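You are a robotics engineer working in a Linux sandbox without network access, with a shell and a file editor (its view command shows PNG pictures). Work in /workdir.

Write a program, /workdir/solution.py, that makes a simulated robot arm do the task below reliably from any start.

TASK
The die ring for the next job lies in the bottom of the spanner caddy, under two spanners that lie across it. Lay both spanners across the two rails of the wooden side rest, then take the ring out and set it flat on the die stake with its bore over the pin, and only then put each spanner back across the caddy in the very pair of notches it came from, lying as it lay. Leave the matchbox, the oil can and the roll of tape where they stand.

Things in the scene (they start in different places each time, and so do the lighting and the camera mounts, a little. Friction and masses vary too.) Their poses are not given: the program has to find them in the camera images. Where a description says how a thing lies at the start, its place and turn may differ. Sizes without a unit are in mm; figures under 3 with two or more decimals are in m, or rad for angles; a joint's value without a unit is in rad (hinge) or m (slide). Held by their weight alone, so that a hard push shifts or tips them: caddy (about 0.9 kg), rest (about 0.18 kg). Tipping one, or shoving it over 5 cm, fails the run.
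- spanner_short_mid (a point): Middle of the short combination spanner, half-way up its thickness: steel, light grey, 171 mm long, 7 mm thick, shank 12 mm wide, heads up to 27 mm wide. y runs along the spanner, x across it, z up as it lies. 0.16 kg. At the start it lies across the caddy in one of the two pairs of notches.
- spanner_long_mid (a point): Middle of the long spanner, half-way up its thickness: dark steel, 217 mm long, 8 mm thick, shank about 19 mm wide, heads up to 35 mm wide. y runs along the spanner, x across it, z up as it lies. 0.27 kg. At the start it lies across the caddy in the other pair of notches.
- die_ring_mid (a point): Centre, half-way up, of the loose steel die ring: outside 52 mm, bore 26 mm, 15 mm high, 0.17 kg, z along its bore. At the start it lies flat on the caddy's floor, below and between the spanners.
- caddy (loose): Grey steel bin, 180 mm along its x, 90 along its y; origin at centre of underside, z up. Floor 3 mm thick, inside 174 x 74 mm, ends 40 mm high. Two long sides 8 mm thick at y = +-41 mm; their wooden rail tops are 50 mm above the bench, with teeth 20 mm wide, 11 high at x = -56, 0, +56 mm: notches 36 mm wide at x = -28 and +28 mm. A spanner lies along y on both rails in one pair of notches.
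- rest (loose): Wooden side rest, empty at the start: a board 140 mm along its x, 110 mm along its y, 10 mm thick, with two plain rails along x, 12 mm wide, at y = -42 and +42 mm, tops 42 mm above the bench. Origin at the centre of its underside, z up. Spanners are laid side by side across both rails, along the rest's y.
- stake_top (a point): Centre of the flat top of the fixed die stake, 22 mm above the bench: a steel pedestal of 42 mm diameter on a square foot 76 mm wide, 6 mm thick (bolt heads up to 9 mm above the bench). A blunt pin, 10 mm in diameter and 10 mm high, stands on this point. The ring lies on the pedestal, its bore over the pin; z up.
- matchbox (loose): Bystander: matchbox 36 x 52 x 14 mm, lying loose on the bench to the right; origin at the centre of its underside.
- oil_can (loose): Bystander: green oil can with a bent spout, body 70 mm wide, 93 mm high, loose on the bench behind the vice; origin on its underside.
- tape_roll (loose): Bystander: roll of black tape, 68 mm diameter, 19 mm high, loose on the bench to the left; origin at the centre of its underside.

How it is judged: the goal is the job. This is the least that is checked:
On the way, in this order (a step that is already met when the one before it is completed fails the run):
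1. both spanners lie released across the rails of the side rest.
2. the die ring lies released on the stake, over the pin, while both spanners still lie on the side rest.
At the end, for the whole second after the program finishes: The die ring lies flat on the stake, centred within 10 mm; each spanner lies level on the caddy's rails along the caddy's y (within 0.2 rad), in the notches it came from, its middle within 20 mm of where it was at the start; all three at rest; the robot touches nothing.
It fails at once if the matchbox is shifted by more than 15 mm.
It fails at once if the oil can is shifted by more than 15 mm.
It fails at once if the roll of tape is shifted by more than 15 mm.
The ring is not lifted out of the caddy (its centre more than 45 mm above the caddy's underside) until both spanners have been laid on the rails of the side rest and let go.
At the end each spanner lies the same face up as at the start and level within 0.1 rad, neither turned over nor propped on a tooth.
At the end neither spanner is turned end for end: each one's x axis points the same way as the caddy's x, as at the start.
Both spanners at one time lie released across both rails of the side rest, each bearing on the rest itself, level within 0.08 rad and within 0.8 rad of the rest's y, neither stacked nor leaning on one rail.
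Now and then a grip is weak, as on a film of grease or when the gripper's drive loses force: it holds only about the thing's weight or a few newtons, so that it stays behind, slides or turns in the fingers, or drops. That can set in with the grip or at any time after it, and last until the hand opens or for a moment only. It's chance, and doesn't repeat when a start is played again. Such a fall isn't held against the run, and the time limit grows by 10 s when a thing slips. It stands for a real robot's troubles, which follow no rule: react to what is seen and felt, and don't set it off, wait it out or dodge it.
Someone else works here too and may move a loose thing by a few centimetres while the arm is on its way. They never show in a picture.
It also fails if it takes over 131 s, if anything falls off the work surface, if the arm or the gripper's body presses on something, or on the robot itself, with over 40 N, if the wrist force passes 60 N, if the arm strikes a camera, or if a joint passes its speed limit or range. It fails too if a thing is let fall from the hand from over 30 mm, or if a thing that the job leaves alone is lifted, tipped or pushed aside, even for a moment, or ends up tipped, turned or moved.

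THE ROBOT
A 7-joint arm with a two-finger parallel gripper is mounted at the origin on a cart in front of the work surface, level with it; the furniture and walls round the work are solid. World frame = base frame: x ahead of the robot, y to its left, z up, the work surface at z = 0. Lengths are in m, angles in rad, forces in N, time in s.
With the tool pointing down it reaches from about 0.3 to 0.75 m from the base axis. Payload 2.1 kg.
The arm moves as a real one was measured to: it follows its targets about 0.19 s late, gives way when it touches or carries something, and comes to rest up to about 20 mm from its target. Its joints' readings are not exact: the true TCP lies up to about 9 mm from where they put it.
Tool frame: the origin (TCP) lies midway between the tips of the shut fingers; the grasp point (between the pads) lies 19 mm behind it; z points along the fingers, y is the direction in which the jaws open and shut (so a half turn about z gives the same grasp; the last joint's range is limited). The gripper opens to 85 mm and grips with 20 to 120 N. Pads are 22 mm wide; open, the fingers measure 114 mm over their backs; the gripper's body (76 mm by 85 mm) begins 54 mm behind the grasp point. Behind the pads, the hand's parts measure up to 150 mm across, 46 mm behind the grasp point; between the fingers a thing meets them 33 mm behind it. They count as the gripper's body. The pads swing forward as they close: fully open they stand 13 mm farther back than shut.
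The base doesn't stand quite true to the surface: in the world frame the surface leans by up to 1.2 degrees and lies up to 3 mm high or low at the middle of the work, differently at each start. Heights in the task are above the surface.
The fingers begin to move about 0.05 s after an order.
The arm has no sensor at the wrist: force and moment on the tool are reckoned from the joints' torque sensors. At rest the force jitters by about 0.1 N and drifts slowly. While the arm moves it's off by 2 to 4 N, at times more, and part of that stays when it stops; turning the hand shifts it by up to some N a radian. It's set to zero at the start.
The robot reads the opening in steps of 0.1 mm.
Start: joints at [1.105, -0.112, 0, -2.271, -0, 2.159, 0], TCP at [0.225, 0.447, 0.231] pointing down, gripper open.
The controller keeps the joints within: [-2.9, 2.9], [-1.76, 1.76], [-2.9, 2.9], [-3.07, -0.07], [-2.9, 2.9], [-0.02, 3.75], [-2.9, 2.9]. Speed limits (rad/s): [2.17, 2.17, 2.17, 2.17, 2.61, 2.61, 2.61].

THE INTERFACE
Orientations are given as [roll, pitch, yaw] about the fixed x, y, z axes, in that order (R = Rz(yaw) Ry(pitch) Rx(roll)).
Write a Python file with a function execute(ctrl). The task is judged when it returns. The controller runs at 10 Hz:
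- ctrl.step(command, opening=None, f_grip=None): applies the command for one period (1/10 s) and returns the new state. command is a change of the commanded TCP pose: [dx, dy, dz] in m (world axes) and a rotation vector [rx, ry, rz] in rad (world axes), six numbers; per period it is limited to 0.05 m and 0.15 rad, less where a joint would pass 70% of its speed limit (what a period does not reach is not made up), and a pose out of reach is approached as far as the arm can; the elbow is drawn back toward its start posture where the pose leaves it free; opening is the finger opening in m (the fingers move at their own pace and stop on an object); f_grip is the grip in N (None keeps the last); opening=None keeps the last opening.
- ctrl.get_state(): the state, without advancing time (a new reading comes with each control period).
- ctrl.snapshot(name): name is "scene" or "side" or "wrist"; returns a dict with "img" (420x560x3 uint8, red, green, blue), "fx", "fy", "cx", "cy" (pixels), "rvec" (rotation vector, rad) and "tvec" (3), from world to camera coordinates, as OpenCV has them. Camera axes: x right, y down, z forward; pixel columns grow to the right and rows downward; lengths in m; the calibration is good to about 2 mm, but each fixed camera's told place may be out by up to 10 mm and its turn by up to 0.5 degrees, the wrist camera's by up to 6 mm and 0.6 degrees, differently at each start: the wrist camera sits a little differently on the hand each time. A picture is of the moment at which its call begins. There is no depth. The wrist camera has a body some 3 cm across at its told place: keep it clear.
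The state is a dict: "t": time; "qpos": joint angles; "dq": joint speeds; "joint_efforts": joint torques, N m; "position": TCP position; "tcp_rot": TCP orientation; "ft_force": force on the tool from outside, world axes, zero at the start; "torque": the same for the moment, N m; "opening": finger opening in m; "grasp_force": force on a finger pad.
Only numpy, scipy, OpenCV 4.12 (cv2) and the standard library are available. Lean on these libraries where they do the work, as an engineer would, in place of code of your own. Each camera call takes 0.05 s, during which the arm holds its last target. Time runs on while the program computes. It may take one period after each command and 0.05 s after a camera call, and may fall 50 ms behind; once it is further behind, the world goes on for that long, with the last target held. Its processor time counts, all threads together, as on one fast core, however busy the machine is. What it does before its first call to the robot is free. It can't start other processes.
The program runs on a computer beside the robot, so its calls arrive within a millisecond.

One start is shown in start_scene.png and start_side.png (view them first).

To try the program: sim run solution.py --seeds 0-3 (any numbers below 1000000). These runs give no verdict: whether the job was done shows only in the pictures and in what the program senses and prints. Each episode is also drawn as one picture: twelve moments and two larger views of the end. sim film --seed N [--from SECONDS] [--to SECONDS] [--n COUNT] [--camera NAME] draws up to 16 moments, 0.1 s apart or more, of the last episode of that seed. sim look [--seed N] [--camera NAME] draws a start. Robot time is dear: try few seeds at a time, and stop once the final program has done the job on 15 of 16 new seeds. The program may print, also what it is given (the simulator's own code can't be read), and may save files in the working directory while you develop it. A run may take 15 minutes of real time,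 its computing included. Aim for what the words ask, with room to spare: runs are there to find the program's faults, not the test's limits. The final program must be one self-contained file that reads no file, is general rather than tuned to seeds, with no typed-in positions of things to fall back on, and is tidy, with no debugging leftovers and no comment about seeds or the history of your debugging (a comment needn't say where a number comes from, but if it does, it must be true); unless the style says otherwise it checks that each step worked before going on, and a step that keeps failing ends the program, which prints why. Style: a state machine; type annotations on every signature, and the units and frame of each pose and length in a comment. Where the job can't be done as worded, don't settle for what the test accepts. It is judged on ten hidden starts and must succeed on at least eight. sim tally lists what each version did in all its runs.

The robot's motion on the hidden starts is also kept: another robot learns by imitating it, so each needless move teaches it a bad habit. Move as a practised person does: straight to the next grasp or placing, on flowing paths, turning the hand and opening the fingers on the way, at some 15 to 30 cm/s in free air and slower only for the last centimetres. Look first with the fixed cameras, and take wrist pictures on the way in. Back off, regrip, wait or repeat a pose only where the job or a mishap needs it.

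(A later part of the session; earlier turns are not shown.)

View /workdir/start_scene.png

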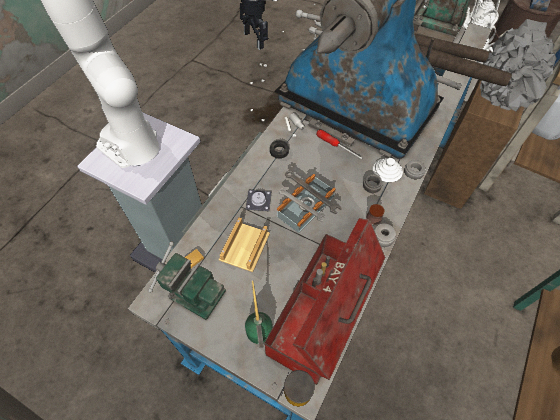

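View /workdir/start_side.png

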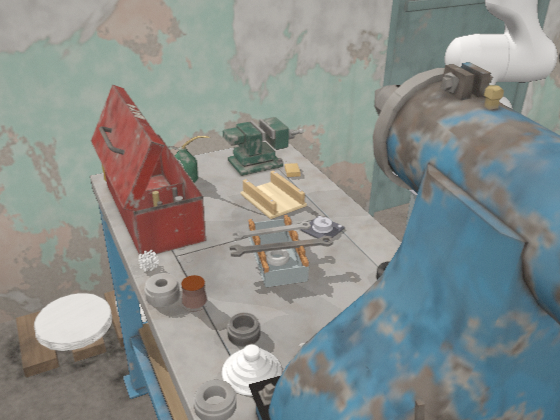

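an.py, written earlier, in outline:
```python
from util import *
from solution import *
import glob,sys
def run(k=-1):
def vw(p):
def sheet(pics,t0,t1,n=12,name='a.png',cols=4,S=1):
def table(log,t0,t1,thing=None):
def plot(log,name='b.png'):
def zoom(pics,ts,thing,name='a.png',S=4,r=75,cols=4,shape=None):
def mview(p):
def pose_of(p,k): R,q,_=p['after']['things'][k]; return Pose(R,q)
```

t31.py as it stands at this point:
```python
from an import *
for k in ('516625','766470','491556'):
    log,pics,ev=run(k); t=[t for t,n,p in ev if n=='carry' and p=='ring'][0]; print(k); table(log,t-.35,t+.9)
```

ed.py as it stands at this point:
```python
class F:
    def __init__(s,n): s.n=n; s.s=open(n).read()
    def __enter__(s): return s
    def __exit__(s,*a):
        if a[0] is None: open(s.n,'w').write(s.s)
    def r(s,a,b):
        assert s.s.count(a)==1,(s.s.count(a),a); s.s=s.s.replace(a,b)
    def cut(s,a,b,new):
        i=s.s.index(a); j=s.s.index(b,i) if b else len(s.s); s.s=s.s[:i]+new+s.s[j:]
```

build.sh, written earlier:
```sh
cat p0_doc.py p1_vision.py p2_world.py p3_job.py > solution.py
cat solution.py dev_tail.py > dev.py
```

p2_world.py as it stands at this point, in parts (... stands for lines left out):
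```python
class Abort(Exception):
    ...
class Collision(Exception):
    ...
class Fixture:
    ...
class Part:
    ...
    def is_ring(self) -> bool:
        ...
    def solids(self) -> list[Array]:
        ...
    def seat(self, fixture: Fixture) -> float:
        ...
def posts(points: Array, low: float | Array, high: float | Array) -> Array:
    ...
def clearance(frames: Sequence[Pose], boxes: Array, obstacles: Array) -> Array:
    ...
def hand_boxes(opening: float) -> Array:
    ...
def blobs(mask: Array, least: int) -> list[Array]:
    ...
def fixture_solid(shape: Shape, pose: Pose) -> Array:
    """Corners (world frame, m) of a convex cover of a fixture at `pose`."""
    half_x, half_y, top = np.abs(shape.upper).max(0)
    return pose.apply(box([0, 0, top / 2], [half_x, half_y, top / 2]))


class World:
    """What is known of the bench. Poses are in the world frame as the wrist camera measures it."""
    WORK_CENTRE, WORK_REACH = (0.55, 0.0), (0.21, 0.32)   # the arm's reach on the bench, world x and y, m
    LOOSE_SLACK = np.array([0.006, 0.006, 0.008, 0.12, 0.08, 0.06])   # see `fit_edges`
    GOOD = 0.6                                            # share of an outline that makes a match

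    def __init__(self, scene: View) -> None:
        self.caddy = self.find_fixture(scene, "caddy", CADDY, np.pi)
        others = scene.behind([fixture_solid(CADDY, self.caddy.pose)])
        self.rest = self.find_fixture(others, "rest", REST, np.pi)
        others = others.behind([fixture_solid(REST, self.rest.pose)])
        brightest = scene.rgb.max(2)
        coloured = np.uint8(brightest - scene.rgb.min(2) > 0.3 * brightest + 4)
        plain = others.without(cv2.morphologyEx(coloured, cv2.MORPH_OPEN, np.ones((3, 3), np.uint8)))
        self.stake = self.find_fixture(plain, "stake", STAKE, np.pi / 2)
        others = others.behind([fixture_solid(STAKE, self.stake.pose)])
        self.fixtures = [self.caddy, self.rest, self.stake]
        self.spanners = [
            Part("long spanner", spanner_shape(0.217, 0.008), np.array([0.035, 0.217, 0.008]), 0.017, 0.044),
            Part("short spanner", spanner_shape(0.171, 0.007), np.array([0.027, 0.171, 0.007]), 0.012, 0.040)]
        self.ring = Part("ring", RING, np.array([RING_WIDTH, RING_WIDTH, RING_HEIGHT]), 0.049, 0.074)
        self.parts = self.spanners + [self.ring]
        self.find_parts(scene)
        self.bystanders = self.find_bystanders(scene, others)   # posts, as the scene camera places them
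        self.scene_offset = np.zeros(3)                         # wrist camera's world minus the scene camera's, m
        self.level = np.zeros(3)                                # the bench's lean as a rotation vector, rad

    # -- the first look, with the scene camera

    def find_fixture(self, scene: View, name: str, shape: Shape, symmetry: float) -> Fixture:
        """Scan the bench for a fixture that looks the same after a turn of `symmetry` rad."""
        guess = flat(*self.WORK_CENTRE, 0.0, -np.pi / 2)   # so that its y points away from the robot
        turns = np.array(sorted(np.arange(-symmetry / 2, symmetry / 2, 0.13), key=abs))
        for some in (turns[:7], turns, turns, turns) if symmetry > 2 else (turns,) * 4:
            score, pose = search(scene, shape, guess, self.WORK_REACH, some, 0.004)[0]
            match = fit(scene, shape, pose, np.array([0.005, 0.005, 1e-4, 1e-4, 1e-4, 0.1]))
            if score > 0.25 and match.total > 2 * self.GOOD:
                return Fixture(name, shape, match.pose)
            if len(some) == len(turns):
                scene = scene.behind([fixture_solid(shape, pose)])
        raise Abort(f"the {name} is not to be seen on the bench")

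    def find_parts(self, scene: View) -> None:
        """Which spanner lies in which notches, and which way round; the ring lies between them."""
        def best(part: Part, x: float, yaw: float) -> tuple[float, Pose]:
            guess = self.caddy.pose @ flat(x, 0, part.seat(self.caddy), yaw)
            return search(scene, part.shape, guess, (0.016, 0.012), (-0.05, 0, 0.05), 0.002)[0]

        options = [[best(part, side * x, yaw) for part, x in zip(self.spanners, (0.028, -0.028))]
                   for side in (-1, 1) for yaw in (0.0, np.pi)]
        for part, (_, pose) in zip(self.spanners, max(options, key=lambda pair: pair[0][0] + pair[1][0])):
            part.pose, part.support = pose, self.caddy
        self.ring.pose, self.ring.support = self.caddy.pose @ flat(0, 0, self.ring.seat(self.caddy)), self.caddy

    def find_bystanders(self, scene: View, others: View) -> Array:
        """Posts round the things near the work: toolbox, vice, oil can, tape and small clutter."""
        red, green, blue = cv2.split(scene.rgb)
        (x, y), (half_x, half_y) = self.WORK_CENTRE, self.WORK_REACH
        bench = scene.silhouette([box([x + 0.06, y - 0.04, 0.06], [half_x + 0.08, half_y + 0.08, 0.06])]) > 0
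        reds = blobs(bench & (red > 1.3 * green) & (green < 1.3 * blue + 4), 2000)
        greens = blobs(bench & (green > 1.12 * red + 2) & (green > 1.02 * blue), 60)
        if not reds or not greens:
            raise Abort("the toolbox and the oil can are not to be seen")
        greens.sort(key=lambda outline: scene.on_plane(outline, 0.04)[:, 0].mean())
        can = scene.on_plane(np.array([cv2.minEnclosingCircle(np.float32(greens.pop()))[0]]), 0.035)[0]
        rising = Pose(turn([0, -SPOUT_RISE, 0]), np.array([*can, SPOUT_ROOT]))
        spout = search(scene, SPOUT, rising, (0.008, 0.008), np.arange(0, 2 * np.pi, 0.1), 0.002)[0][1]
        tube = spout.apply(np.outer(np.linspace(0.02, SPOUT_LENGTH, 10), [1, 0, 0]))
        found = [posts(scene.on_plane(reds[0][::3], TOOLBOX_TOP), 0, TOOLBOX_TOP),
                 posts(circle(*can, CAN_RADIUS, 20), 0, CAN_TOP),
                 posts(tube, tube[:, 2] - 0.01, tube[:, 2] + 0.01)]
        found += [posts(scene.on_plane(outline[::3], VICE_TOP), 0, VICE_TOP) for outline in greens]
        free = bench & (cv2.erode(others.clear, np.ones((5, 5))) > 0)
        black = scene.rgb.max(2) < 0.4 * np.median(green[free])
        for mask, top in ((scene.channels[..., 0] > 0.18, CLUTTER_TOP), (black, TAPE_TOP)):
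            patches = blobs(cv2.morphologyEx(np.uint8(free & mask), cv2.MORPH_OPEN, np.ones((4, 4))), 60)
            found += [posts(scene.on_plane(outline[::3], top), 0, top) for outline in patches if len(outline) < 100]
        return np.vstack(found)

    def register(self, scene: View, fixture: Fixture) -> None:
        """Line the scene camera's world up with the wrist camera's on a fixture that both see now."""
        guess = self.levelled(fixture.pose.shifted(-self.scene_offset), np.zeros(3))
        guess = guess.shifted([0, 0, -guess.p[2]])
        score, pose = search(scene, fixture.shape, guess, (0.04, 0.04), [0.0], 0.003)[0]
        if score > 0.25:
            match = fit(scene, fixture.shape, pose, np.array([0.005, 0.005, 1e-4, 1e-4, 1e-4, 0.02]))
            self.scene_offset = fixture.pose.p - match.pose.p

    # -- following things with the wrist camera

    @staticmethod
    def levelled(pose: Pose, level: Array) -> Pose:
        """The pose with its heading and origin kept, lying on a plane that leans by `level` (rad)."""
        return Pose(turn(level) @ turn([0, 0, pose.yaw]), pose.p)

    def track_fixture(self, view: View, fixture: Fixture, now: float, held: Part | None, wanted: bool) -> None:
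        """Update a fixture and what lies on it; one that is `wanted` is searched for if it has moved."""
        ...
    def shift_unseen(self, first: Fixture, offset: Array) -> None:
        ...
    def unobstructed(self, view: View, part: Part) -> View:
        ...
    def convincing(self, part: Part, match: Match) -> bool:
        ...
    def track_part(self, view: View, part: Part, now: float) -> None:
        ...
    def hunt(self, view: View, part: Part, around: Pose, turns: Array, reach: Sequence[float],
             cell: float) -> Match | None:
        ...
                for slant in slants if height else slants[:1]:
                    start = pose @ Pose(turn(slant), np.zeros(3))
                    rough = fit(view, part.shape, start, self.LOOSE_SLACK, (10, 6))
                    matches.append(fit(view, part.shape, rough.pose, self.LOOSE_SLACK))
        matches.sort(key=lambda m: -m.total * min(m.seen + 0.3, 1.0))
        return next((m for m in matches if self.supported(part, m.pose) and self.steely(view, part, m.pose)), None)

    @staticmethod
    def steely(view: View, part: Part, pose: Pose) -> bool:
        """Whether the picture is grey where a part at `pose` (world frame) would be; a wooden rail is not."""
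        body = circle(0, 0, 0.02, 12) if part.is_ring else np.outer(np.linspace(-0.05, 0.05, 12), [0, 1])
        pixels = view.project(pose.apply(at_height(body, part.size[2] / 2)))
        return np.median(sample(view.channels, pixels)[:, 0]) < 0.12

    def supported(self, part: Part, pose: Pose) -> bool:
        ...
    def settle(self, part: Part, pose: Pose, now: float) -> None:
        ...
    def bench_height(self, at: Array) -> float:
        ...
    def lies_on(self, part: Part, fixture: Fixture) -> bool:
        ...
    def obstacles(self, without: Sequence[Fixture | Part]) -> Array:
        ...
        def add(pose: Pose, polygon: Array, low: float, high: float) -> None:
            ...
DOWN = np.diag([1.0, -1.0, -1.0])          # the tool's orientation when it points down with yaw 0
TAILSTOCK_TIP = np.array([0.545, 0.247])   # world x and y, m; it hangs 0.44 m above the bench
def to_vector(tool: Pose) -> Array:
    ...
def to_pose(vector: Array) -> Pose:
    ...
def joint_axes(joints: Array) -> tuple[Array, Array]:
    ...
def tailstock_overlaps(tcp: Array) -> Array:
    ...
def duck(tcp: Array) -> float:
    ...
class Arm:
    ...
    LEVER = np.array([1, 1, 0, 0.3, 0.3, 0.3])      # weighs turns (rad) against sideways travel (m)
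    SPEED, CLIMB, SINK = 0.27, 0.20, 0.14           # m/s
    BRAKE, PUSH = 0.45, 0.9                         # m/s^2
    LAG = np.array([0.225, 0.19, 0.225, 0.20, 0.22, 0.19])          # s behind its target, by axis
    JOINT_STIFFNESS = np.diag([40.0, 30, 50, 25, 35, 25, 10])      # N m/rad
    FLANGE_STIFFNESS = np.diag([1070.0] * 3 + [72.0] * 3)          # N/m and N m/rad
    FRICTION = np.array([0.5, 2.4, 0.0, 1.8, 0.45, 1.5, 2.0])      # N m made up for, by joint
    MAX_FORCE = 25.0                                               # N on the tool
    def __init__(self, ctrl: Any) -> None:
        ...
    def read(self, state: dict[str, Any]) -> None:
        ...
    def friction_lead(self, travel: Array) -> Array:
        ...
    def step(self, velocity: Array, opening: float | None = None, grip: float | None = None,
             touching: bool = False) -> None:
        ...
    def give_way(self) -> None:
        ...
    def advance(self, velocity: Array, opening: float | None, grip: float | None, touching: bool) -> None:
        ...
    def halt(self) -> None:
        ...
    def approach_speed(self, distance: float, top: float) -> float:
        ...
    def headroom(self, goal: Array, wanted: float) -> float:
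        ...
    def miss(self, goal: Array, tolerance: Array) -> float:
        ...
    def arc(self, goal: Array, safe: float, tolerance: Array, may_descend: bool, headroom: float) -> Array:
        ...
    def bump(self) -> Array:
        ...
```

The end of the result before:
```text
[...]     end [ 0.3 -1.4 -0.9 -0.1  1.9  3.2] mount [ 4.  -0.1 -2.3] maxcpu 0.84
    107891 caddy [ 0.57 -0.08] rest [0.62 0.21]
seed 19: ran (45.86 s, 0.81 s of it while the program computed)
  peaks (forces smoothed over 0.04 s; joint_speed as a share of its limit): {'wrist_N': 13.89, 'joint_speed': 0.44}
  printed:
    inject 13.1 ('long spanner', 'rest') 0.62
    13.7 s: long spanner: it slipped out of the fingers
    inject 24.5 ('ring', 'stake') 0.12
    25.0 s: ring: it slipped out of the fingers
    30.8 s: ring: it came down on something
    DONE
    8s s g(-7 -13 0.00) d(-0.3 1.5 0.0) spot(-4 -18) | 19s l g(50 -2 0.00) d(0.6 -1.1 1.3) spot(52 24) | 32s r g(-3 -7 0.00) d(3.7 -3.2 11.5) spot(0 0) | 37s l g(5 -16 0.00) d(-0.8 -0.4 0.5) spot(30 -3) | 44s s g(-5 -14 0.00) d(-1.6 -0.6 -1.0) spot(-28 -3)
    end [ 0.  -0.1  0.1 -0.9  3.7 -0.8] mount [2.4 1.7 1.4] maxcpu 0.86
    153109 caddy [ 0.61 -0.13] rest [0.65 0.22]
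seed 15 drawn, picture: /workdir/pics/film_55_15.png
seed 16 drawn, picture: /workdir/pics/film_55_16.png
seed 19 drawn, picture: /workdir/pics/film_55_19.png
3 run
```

```bash
cd /workdir && cat > t31.py <<'E'
from an import *
log,pics,ev=run('153109'); sheet(pics,25,33,8,'b.png'); table(log,27.4,32.6,'ring')
log,pics,ev=run('054531'); sheet(pics,6,20,12)
save('a.png',np.vstack([cv2.imread('a.png'),cv2.imread('b.png')])[...,::-1])
print([(round(t,1),n) for t,n,p in ev]); table(log,12.5,16.6,'long spanner')
E
python3 t31.py
```

View /workdir/a.png

```text
27.41 reach [557.7   5.   32.6] [  3.   -1.1 -10.1] [ 1.9 -0.7  0.8] 74.0 0 [558.1   4.6  19.6] 0.2
27.51 reach [559.4   4.8  28.1] [ 1.4 -0.9 -9.9] [ 1.2  1.4 -0.8] 74.0 0 [558.1   4.6  19.6] 0.3
27.61 reach [559.5   5.3  23.3] [ 1.3 -1.3 -8.9] [1.2 0.8 0.2] 74.0 0 [558.1   4.6  19.6] 0.4
27.71 reach [559.7   5.5  19.1] [ 1.1 -1.6 -7. ] [1.4 1.5 0.5] 74.0 0 [558.1   4.6  19.6] 0.6
27.81 reach [560.6   5.2  16.1] [ 0.2 -1.3 -4.3] [ 1.3 -0.2  0.4] 74.0 0 [558.1   4.6  19.6] 0.6
27.91 reach [561.3   4.7  14.2] [-0.6 -0.8 -2.3] [0.9 0.9 1.9] 74.0 0 [558.1   4.6  19.6] 0.8
28.01 grip [561.8   4.1  13.2] [-1.  -0.2 -1.4] [0.5 0.8 1.2] 68.3 0 [558.1   4.6  19.6] 0.8
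28.11 grip [562.    3.8  13. ] [-1.3  0.1 -1.1] [0.1 0.8 0.7] 53.7 0 [558.1   4.6  19.6] 0.9
28.21 grip [563.6   3.9  14.1] [-2.8  0.  -2.2] [-1.2  0.1 -0.7] 45.2 68 [558.1   4.6  19.6] 1.1
28.31 grip [563.7   3.9  14. ] [-2.9 -0.  -2.2] [-1.9 -0.3  0.2] 45.2 68 [558.1   4.6  19.6] 1.1
28.41 carry [563.9   4.   14.1] [-3.1 -0.1  6.7] [-1.3 -0.9 -0.2] 45.2 68 [558.1   4.6  19.6] 1.2
28.56 carry [561.2   2.4  15.2] [-0.5  1.5 23.6] [ 1.3  0.3 -4.2] 45.2 68 [560.    5.   18.8] 0.1
28.66 carry [559.7   1.   21.6] [ 1.1  2.9 42.2] [ 0.9 -0.3 -5.9] 45.2 68 [560.    5.   18.8] 0.2
28.81 carry [561.8   0.8  45.9] [-1.1  3.1 34.7] [ 1.6  0.6 -5.1] 45.2 68 [555.1   2.3  27.8] 0.1
28.91 carry [563.4   1.5  65.3] [-8.3 11.4 27.9] [ 0.8 -0.2 -3.1] 45.2 68 [555.1   2.3  27.8] 0.2
29.06 carry [558.9   6.9  88.6] [-13.2  20.8   8. ] [ 1.9 -0.1 -2.3] 45.2 68 [558.5   2.9  71.6] 0.1
29.16 carry [551.1  14.9  96.6] [-17.4  31.5   0.3] [ 3.4 -2.  -2. ] 45.2 68 [558.5   2.9  71.6] 0.2
29.31 carry [534.   36.1  98.4] [-8.2 23.1 -4.4] [ 2.3 -0.7 -3.1] 45.2 68 [547.   16.3 102.8] 0.1
29.41 carry [526.7  49.3  97.5] [-7.4 20.4 -7.1] [ 2.4 -0.4 -2.9] 45.2 68 [547.   16.3 102.8] 0.2
29.56 carry [519.7  65.4  94. ] [-1.5 10.2 -7.3] [ 1.   1.  -2.4] 45.2 68 [523.2  50.3 104.5] 0.1
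29.66 carry [519.1  71.9  89.9] [ -1.1   5.  -21.9] [ 1.2 -0.3 -2.9] 45.2 68 [523.2  50.3 104.5] 0.2
29.81 carry [519.9  77.4  76.6] [ -0.6  -0.9 -24.9] [ 2.5  1.1 -1.4] 45.2 68 [515.8  72.6  97.5] 0.1
29.91 carry [519.8  78.2  63.4] [ -0.3  -1.6 -25.4] [ 2.1  0.2 -2.1] 45.2 68 [515.8  72.6  97.5] 0.2
30.06 carry [519.   77.7  42.2] [  0.5  -1.6 -10.5] [ 0.3 -0.  -2.3] 45.2 68 [516.6  79.1  71.4] 0.1
30.16 carry [522.1  77.8  36.5] [-2.7 -1.8 -9.5] [-0.2 -0.6  8.2] 45.2 70 [516.6  79.1  71.4] 0.2
30.26 carry [525.9  78.2  38.1] [-3.8 -0.4 10.7] [ 0.9 -0.1  0.4] 45.2 67 [516.6  79.1  71.4] 0.3
30.36 carry [525.5  78.4  39.6] [-3.4 -0.5 28. ] [ 0.8 -0.7 -6.2] 45.1 66 [516.6  79.1  71.4] 0.4
30.46 carry [522.5  79.1  46.7] [-0.4 -1.2 34.1] [ 1.7  0.4 -5.4] 45.1 67 [516.6  79.1  71.4] 0.6
30.56 carry [520.9  80.1  59.9] [ 1.2 -2.3 29. ] [-0.1 -0.  -5.9] 45.1 67 [516.6  79.1  71.4] 0.6
30.66 carry [521.5  80.8  75.1] [ 0.6 -3.  16.6] [ 1.2  0.3 -3.4] 45.1 67 [516.6  79.1  71.4] 0.8
30.76 carry [522.4  81.3  87.1] [-0.3 -3.4  4.8] [ 1.4 -1.8 -3.5] 45.1 67 [516.6  79.1  71.4] 0.8
30.86 carry [522.2  81.2  93.5] [-2.5 -5.   3. ] [ 2.5 -1.1 -3.6] 45.1 67 [516.6  79.1  71.4] 0.9
31.01 carry [519.2  79.5  95.1] [ 0.1 -3.8 -3.2] [ 1.7 -0.2 -4.1] 45.1 67 [519.6  81.9 100.2] 0.1
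31.11 carry [517.8  78.3  93. ] [  1.5  -2.7 -18.6] [ 1.2  1.5 -2.8] 45.1 67 [519.6  81.9 100.2] 0.2
31.26 carry [517.6  76.4  80.8] [  1.7  -0.6 -22.1] [ 0.8  0.9 -1.7] 45.1 67 [515.2  79.1 100.1] 0.4
31.36 carry [517.2  74.5  68.6] [  2.1   1.3 -26.1] [ 0.6  0.  -2.1] 45.1 67 [515.2  79.1 100.1] 0.5
31.51 carry [516.6  72.7  47.8] [  2.8   3.1 -13.2] [ 2.2  0.6 -2.2] 45.1 67 [514.1  75.4  76.5] 0.1
31.61 carry [515.5  72.2  37.3] [ 3.8  3.5 -4.2] [-1.7  1.9  7.6] 45.1 70 [514.1  75.4  76.5] 0.2
31.71 relea [518.3  72.6  36.8] [-2.8 -0.4  0.5] [ 1.   0.4 -0.3] 51.0 0 [512.5  73.2  44.3] 0.4
31.81 relea [518.7  72.4  37.7] [-3.1 -0.2 -0.4] [ 0.3  0.8 -1.1] 65.4 0 [512.5  73.2  44.3] 0.4
31.91 check [517.5  71.8  39.6] [-2.   0.4  7.5] [ 2.9  0.8 -1.7] 73.9 0 [512.5  73.2  44.3] 0.6
32.01 check [516.4  71.8  43.4] [-0.8  0.4 22.6] [ 3.3  1.7 -3. ] 74.0 0 [512.5  73.2  44.3] 0.6
32.11 check [515.6  72.   52. ] [-0.   0.3 31.2] [ 1.8 -1.  -4.5] 74.0 0 [512.5  73.2  44.3] 0.8
32.26 reach [515.6  72.6  73.8] [ 6.6  3.7 17.3] [ 1.2 -0.  -1.1] 74.0 0 [515.2  73.6  34.7] 0.1
32.36 reach [518.1  73.4  87.3] [22.7 14.2  3.6] [-1.7 -0.6 -1.5] 68.3 0 [515.2  73.6  34.7] 0.2
32.51 reach [533.4  80.2  98.5] [29.6 20.9 -7.8] [-2.1 -1.1 -0.3] 46.1 0 [515.2  73.6  34.7] 0.4
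[(0.0, 'choose'), (0.0, 'reach'), (4.1, 'grip'), (4.5, 'carry'), (6.0, 'find'), (7.1, 'choose'), (7.1, 'reach'), (9.0, 'find'), (9.5, 'choose'), (9.5, 'reach'), (11.2, 'find'), (11.8, 'choose'), (11.8, 'reach'), (13.6, 'grip'), (14.0, 'carry'), (16.5, 'carry')]
12.58 reach [620.2  23.7  72.5] [ -0.1  -1.7 -24.4] [ 0.3 -1.3  4.5] 44.0 0 [630.4  24.3  22.2] 0.2
12.73 reach [618.7  23.8  53. ] [ 0.7  0.3 -9. ] [ 0.4 -0.   2.5] 44.0 0 [629.1  26.7  23.2] 0.2
12.83 reach [619.7  23.1  44.8] [ -0.4   1.2 -18.1] [ 1.  -2.9  2. ] 44.0 0 [629.1  26.7  23.2] 0.2
12.98 reach [618.6  24.8  34.6] [  0.5  -0.3 -10.8] [-0.2 -1.2  3.1] 44.0 0 [629.3  26.7  20. ] 0.2
13.08 reach [616.1  24.6  27.5] [  2.9  -0.1 -13. ] [ 0.9 -2.1  3.1] 44.0 0 [629.3  26.7  20. ] 0.2
13.18 reach [618.1  24.6  23. ] [  0.9  -0.1 -12.8] [ 1.1 -2.3  3.7] 44.0 0 [629.3  26.7  20. ] 0.3
13.28 reach [618.9  24.5  17.4] [  0.  -0. -11.] [ 0.3 -1.9  1.7] 44.0 0 [629.3  26.7  20. ] 0.5
13.38 reach [619.4  24.5  11.9] [-0.4 -0.  -7.8] [-0.4 -1.4  2.3] 44.0 0 [629.3  26.7  20. ] 0.6
13.48 reach [619.5  24.6   7.5] [-0.5 -0.1 -3.5] [1.5 0.2 2.5] 44.0 0 [629.3  26.7  20. ] 0.7
13.58 reach [619.5  24.6   4.7] [-0.5 -0.1 -0.8] [-0.9 -0.5  2.8] 44.0 0 [629.3  26.7  20. ] 0.8
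13.68 grip [620.1  25.5   4.7] [-1.1 -1.  -0.8] [-4.4  1.6  7.3] 38.1 3 [629.3  26.7  20. ] 0.8
13.78 grip [621.4  28.6   5.6] [-2.4 -4.1 -1.7] [-0.3 -1.3  2.8] 23.3 1 [629.3  26.7  20. ] 1.0
13.88 grip [622.   28.6   6.1] [-3.  -4.1 -2.2] [-1.3 -1.6  0.6] 15.1 69 [629.3  26.7  20. ] 1.1
13.98 grip [622.   28.2   6.1] [-3.  -3.7 -2.2] [-1.2 -0.8  0.6] 15.1 69 [629.3  26.7  20. ] 1.2
14.08 carry [622.   27.8   6.1] [-3.  -3.3  6.8] [-1.3 -0.3  1.1] 15.1 69 [629.3  26.7  20. ] 1.2
14.23 carry [619.4  25.1   7.1] [-0.4 -0.6 23.9] [-0.  -0.5 -1.5] 15.1 69 [627.5  29.6  16.3] 0.2
14.33 carry [617.3  22.4  12.2] [ 1.7  2.1 43.7] [-0.1 -0.1 -4.7] 15.1 69 [627.5  29.6  16.3] 0.2
14.48 carry [618.4  19.2  35.4] [ 0.6  5.4 37.5] [ 0.8 -1.9 -2.8] 15.1 69 [622.7  24.6  23.4] 0.2
14.58 carry [620.1  19.   55.2] [ 7.7 10.5 30.4] [ 0.6 -1.2 -2.2] 15.1 69 [622.7  24.6  23.4] 0.2
14.73 carry [622.4  23.9  81. ] [20.4 14.1  8.2] [-1.7 -2.5 -0.7] 15.1 69 [625.8  21.5  67. ] 0.2
14.83 carry [628.   30.   90.9] [31.9 17.7 -1.3] [-0.7 -2.5 -0.5] 15.1 69 [625.8  21.5  67. ] 0.2
15.03 carry [649.   45.8  95.1] [22.6 12.1 -9. ] [-0.7 -1.1 -0.4] 15.1 69 [634.7  32.1 102.9] 0.2
15.18 carry [661.   54.5  88. ] [20.   9.6 -7.1] [-1.8 -1.2 -1.6] 15.1 69 [655.9  47.6 106.8] 0.1
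15.28 carry [668.8  59.7  82.3] [ 13.5   5.4 -21.1] [-0.8 -2.1  0.2] 15.1 69 [655.9  47.6 106.8] 0.2
15.43 carry [678.9  65.2  67.2] [  3.2  -1.  -17.9] [ 0.6 -1.8  1.5] 15.1 69 [676.   61.5  94.2] 0.1
15.53 carry [680.9  65.5  53.7] [  1.1  -1.4 -12.3] [-1.2 -2.8  1.5] 15.1 69 [676.   61.5  94.2] 0.2
15.68 carry [684.3  65.9  50.6] [ -4.   -2.3 -13.5] [-0.6 -1.8  3.2] 15.1 69 [688.2  67.3  65.9] 0.1
15.78 carry [685.4  66.   49.6] [ -5.3  -2.4 -17.1] [-3.5 -2.1  9.4] 15.1 70 [688.2  67.3  65.9] 0.2
15.88 carry [686.7  66.1  49.6] [-1.3 -0.1 12.3] [-2.7 -0.8 10.3] 15.1 70 [688.2  67.3  65.9] 0.3
15.98 carry [686.6  66.5  51.3] [-1.2 -0.5 23.6] [-0.6 -1.1  0.4] 15.1 69 [688.2  67.3  65.9] 0.4
16.08 carry [684.9  67.   56.4] [ 0.5 -1.  26.2] [ 0.5 -0.1 -2. ] 15.1 69 [688.2  67.3  65.9] 0.6
16.18 carry [683.9  67.3  63.4] [ 1.5 -1.3 21. ] [ 0.6 -0.8 -3. ] 15.1 69 [688.2  67.3  65.9] 0.6
16.28 carry [684.7  67.4  70.6] [ 0.7 -1.4 14.1] [ 0.2 -1.5 -2.4] 15.1 69 [688.2  67.3  65.9] 0.8
16.38 carry [685.4  67.4  75.9] [-0.  -1.5  8.8] [-0.9 -0.1 -2.8] 15.1 69 [688.2  67.3  65.9] 0.8
16.48 carry [685.4  67.4  79.1] [-0.  -1.5  5.5] [-1.6 -1.5 -3.2] 15.1 69 [688.2  67.3  65.9] 0.9
16.58 carry [685.3  67.5  80.9] [-4.7 -3.7  7.5] [-0.5 -2.4 -3.3] 15.1 69 [688.2  67.3  65.9] 1.1
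```

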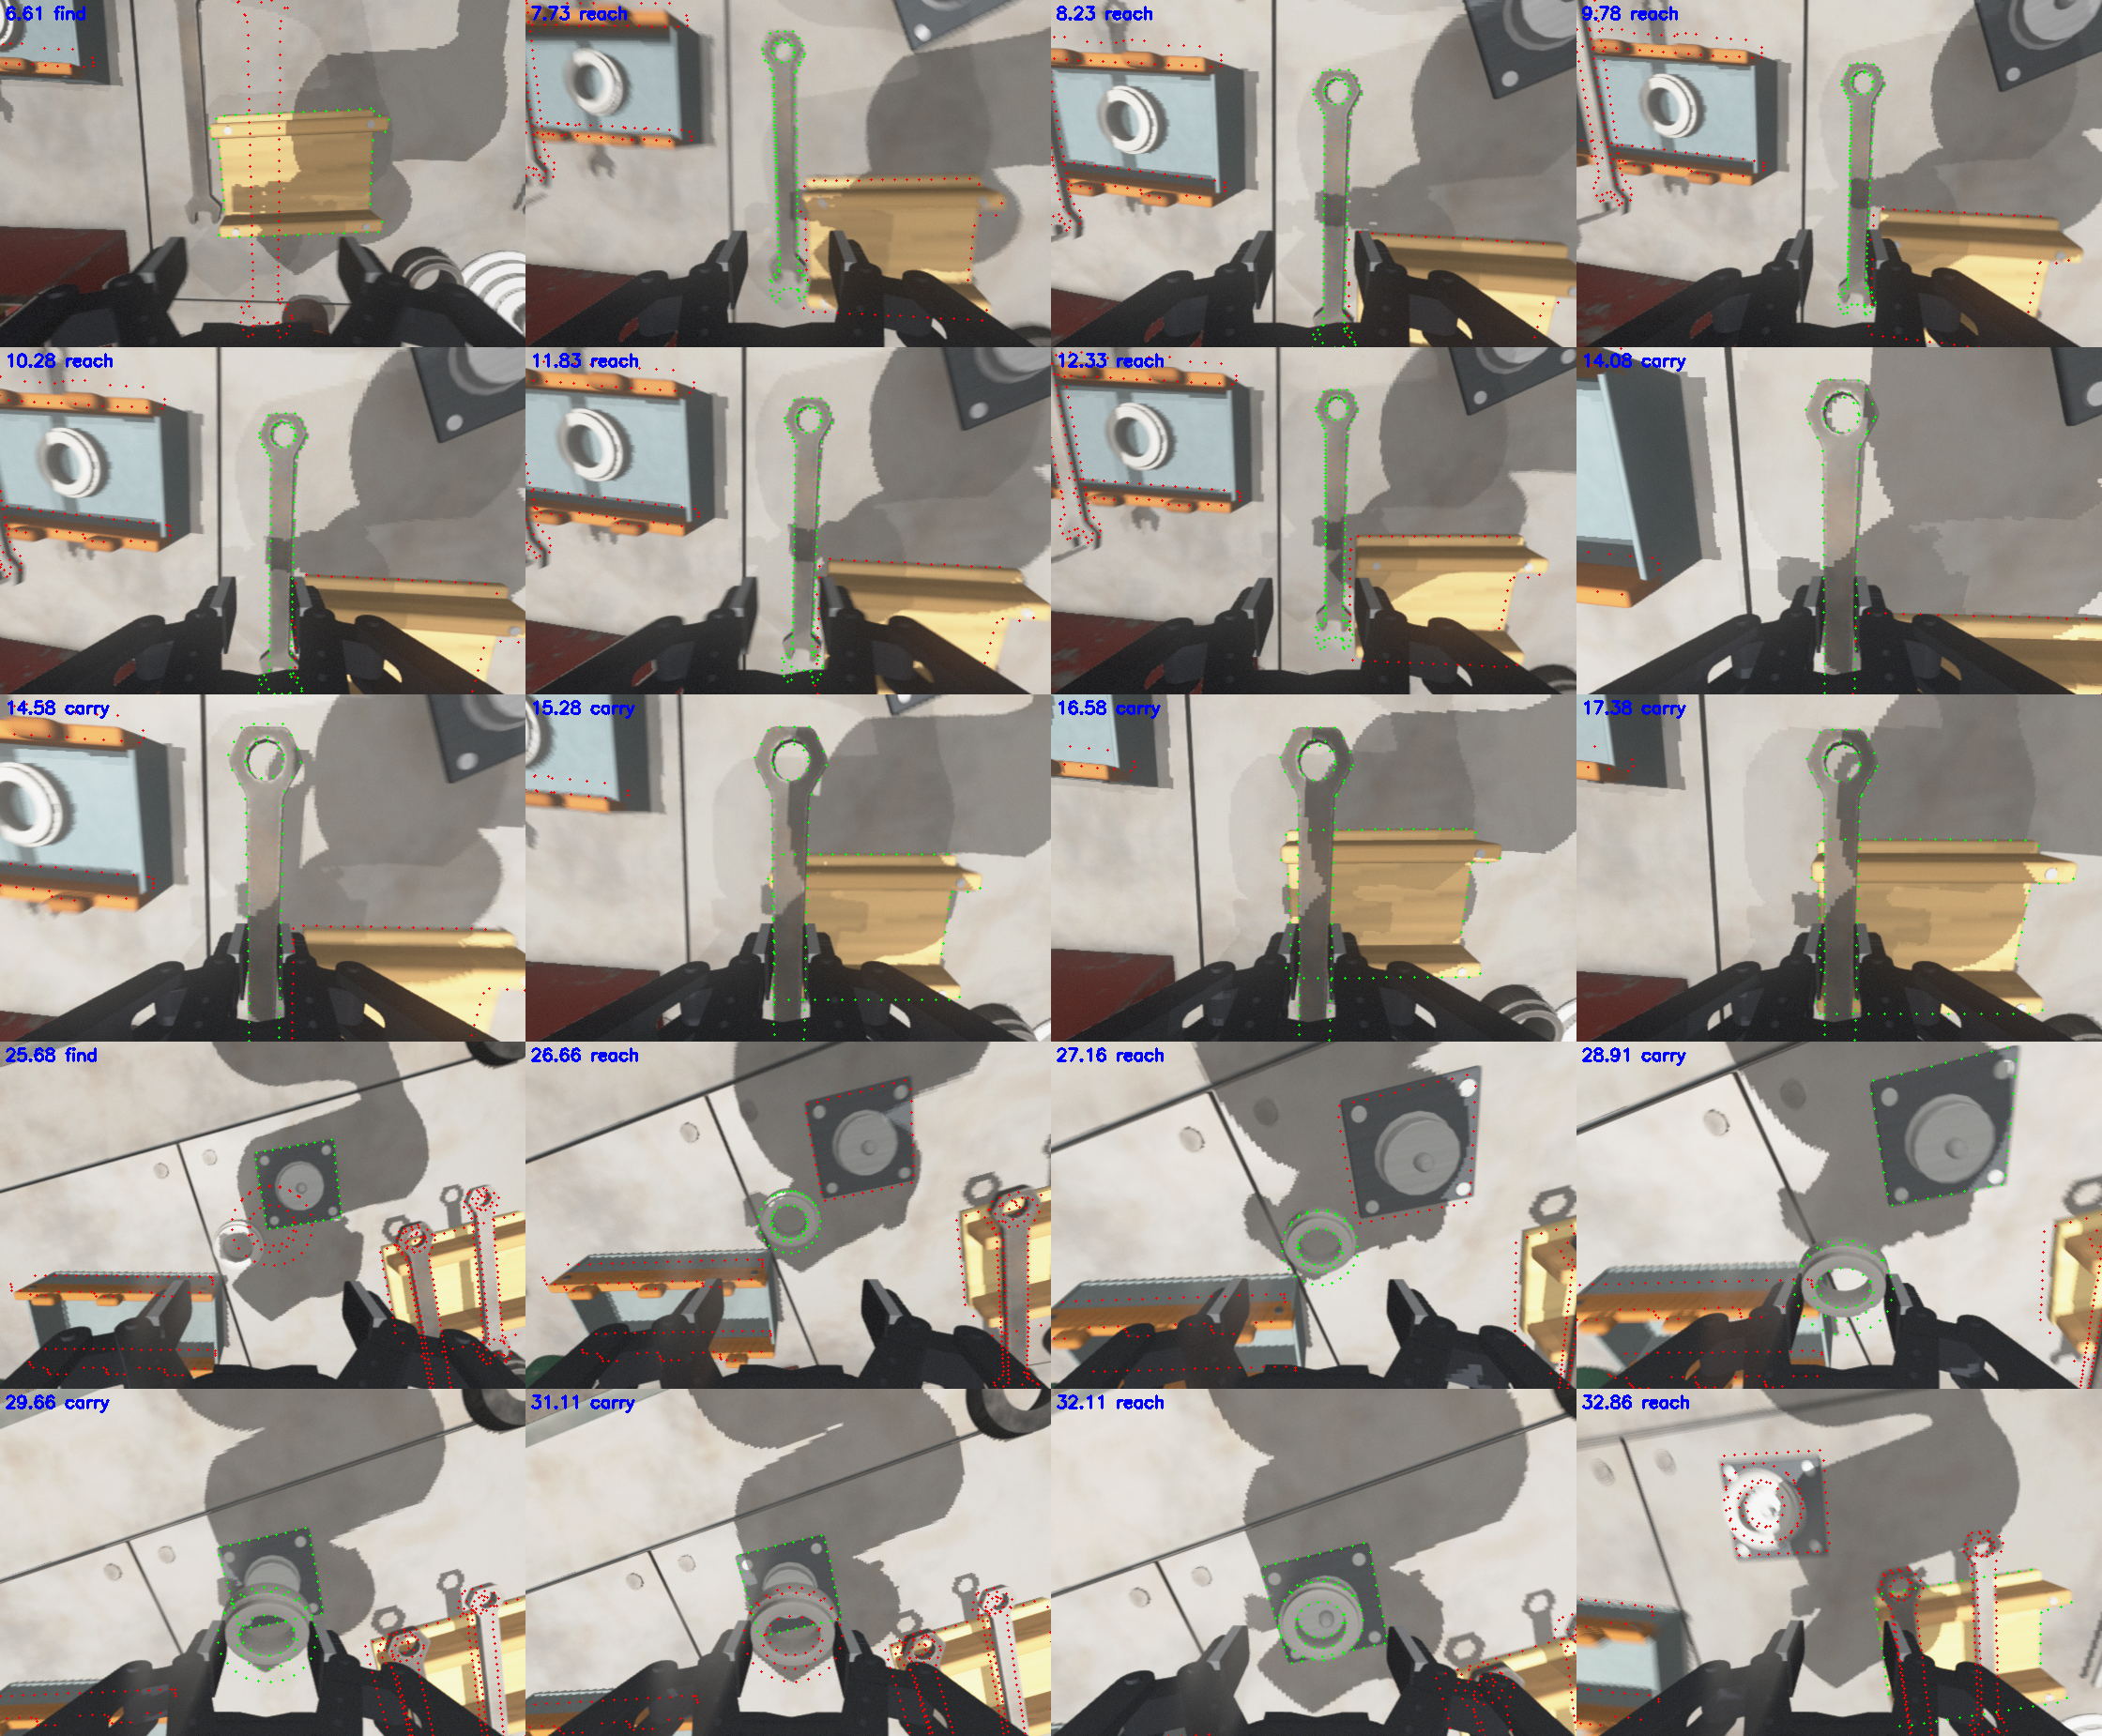

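```bash
cd /workdir && cat > e2.py <<'E'
from ed import F
with F('p2_world.py') as f:
    f.r('''    GOOD = 0.6    ''','''    SEATED_SLACK = np.array([0.004, 0.004, 0.0007, 0.005, 0.005, 0.05])
    GOOD = 0.6    ''')
    f.r("slack = np.array([0.004, 0.004, 0.0007, 0.005, 0.005, 0.05])","slack = self.SEATED_SLACK")
    f.r('''        if self.convincing(part, match) and (part.support''','''        if part.support is None:
            match = self.grounded(view, part, match)
        if self.convincing(part, match) and (part.support''')
    f.r('''        return next((m for m in matches if self.supported(part, m.pose) and self.steely(view, part, m.pose)), None)
''','''        likely = (self.grounded(view, part, match) for match in matches)
        return next((m for m in likely if self.supported(part, m.pose) and self.steely(view, part, m.pose)), None)

    def grounded(self, view: View, part: Part, match: Match) -> Match:
        """The match laid flat on the bench if the picture fits that about as well: one picture tells depth poorly."""
        z = self.bench_height(match.pose.p) + part.size[2] / 2
        x, y = view.on_plane(view.project(match.pose.p[None]), z)[0]
        guess = self.levelled(flat(x, y, z, match.pose.yaw), self.level)
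        if abs(match.pose.p[2] - z) > 0.022:
            return match
        lying = fit(view, part.shape, fit(view, part.shape, guess, self.SEATED_SLACK).pose, self.SEATED_SLACK)
        return lying if lying.total > match.total - 0.25 else match
''')
    f.r('''        return float(np.average(places[:, 2], weights=weights / (np.sum((places - at)[:, :2] ** 2, 1) + 0.002)))''',
'''        heights = places[:, 2] + np.cross(self.level, at - places)[:, 2]
        return float(np.average(heights, weights=weights / (np.sum((places - at)[:, :2] ** 2, 1) + 0.002)))''')
E
python3 e2.py && sh build.sh && cat > t33.py <<'E'
from an import *
for k,name,t0,t1 in (('054531','long spanner',7,13),('153109','ring',25.5,27.5),('610339','ring',20,22.6),('610339','ring',25,26.5),('377191','short spanner',12.5,14)):
    log,pics,ev=run(k); w=World(View([p for p in pics if p['name']=='scene'][0])); part=[p for p in w.parts if p.name==name][0]; print(k)
    for p in [p for p in pics if p['name']=='wrist' and t0<p['s']['t']<t1 and 'after' in p][::2]:
        for f in w.fixtures: f.pose=pose_of(p,f.name); f.seen_at=1
        w.level=p['after']['level']; v=mview(p); m=fit(v,part.shape,pose_of(p,name),w.LOOSE_SLACK*.5); g=w.grounded(v,part,m)
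        print(' %.1f free z %.1f tilt %.2f tot %.2f -> z %.1f tot %.2f  bench %.1f'%(p['s']['t'],m.pose.p[2]*1e3,m.pose.tilt,m.total,g.pose.p[2]*1e3,g.total,w.bench_height(m.pose.p)*1e3))
E
python3 t33.py
```

```text
054531
 7.2 free z 26.0 tilt 0.20 tot 1.65 -> z 4.9 tot 1.82  bench 0.6
 7.7 free z 26.1 tilt 0.21 tot 1.24 -> z 26.1 tot 1.24  bench 0.8
 8.2 free z 20.9 tilt 0.19 tot 1.63 -> z 20.9 tot 1.63  bench 0.7
 9.5 free z 19.2 tilt 0.17 tot 1.65 -> z 19.2 tot 1.65  bench 0.7
 10.0 free z 25.9 tilt 0.20 tot 1.43 -> z 25.9 tot 1.43  bench 0.7
 10.5 free z 19.6 tilt 0.18 tot 1.73 -> z 19.6 tot 1.73  bench 0.7
 11.8 free z 25.7 tilt 0.17 tot 1.52 -> z 25.7 tot 1.52  bench 0.7
 12.3 free z 21.3 tilt 0.12 tot 1.26 -> z 4.2 tot 1.41  bench 0.7
 12.8 free z 17.7 tilt 0.11 tot 1.75 -> z 17.7 tot 1.75  bench 0.7
153109
 25.7 free z 106.5 tilt 0.05 tot 0.35 -> z 106.5 tot 0.35  bench 3.9
 26.4 free z 20.3 tilt 0.30 tot 1.21 -> z 11.5 tot 1.63  bench 4.0
 26.9 free z 18.9 tilt 0.32 tot 1.45 -> z 18.9 tot 1.45  bench 4.1
610339
 20.1 free z 86.7 tilt 0.08 tot 0.54 -> z 86.7 tot 0.54  bench 1.1
 20.5 free z 86.0 tilt 0.06 tot 0.63 -> z 86.0 tot 0.63  bench 1.7
 21.2 free z 86.6 tilt 0.04 tot 0.68 -> z 86.6 tot 0.68  bench 1.5
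 21.8 free z 28.5 tilt 0.34 tot 1.08 -> z 8.6 tot 0.90  bench 1.2
 22.3 free z 26.4 tilt 0.31 tot 0.78 -> z 8.7 tot 0.73  bench 1.3
610339
 25.2 free z 8.2 tilt 0.03 tot 1.71 -> z 8.3 tot 1.55  bench 1.0
 25.7 free z 7.6 tilt 0.01 tot 1.76 -> z 8.0 tot 1.73  bench 0.9
 26.2 free z 8.4 tilt 0.02 tot 1.83 -> z 8.2 tot 1.76  bench 0.9
377191
 12.9 free z 8.3 tilt 0.19 tot 1.36 -> z 9.6 tot 1.47  bench 6.2
 13.4 free z 11.1 tilt 0.17 tot 1.35 -> z 9.3 tot 1.42  bench 6.2
 13.9 free z 4.5 tilt 0.15 tot 1.42 -> z 9.1 tot 1.51  bench 6.2
```

```bash
cd /workdir && cat > e2.py <<'E'
from ed import F
with F('p2_world.py') as f:
    f.cut("        x, y = view.on_plane(view.project(match.pose.p[None]), z)[0]","    @staticmethod\n    def steely",'''        if abs(match.pose.p[2] - z) > 0.025:
            return match
        guess = self.levelled(flat(*view.on_plane(view.project(match.pose.p[None]), z)[0], z, match.pose.yaw),
                              self.level)
        turns = [0.0] if part.is_ring else np.arange(-2, 3) * 0.03
        lying = fit(view, part.shape, search(view, part.shape, guess, (0.02, 0.02), turns, 0.0015)[0][1],
                    self.SEATED_SLACK)
        return lying if lying.total > max(match.total - 0.25, 1.15) else match

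''')
    f.r("likely = (self.grounded(view, part, match) for match in matches)","likely = (self.grounded(view, part, match) for match in matches[:12])")
E
python3 e2.py && sh build.sh && python3 t33.py
```

```text
054531
 7.2 free z 26.0 tilt 0.20 tot 1.65 -> z 4.6 tot 1.80  bench 0.6
 7.7 free z 26.1 tilt 0.21 tot 1.24 -> z 5.0 tot 1.35  bench 0.8
 8.2 free z 20.9 tilt 0.19 tot 1.63 -> z 5.1 tot 1.40  bench 0.7
 9.5 free z 19.2 tilt 0.17 tot 1.65 -> z 19.2 tot 1.65  bench 0.7
 10.0 free z 25.9 tilt 0.20 tot 1.43 -> z 4.7 tot 1.38  bench 0.7
 10.5 free z 19.6 tilt 0.18 tot 1.73 -> z 19.6 tot 1.73  bench 0.7
 11.8 free z 25.7 tilt 0.17 tot 1.52 -> z 5.9 tot 1.40  bench 0.7
 12.3 free z 21.3 tilt 0.12 tot 1.26 -> z 4.7 tot 1.58  bench 0.7
 12.8 free z 17.7 tilt 0.11 tot 1.75 -> z 17.7 tot 1.75  bench 0.7
153109
 25.7 free z 106.5 tilt 0.05 tot 0.35 -> z 106.5 tot 0.35  bench 3.9
 26.4 free z 20.3 tilt 0.30 tot 1.21 -> z 11.5 tot 1.62  bench 4.0
 26.9 free z 18.9 tilt 0.32 tot 1.45 -> z 11.3 tot 1.63  bench 4.1
610339
 20.1 free z 86.7 tilt 0.08 tot 0.54 -> z 86.7 tot 0.54  bench 1.1
 20.5 free z 86.0 tilt 0.06 tot 0.63 -> z 86.0 tot 0.63  bench 1.7
 21.2 free z 86.6 tilt 0.04 tot 0.68 -> z 86.6 tot 0.68  bench 1.5
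 21.8 free z 28.5 tilt 0.34 tot 1.08 -> z 28.5 tot 1.08  bench 1.2
 22.3 free z 26.4 tilt 0.31 tot 0.78 -> z 26.4 tot 0.78  bench 1.3
610339
 25.2 free z 8.2 tilt 0.03 tot 1.71 -> z 8.4 tot 1.56  bench 1.0
 25.7 free z 7.6 tilt 0.01 tot 1.76 -> z 8.2 tot 1.73  bench 0.9
 26.2 free z 8.4 tilt 0.02 tot 1.83 -> z 8.3 tot 1.76  bench 0.9
377191
 12.9 free z 8.3 tilt 0.19 tot 1.36 -> z 9.5 tot 1.39  bench 6.2
 13.4 free z 11.1 tilt 0.17 tot 1.35 -> z 9.5 tot 1.40  bench 6.2
 13.9 free z 4.5 tilt 0.15 tot 1.42 -> z 9.4 tot 1.48  bench 6.2
```

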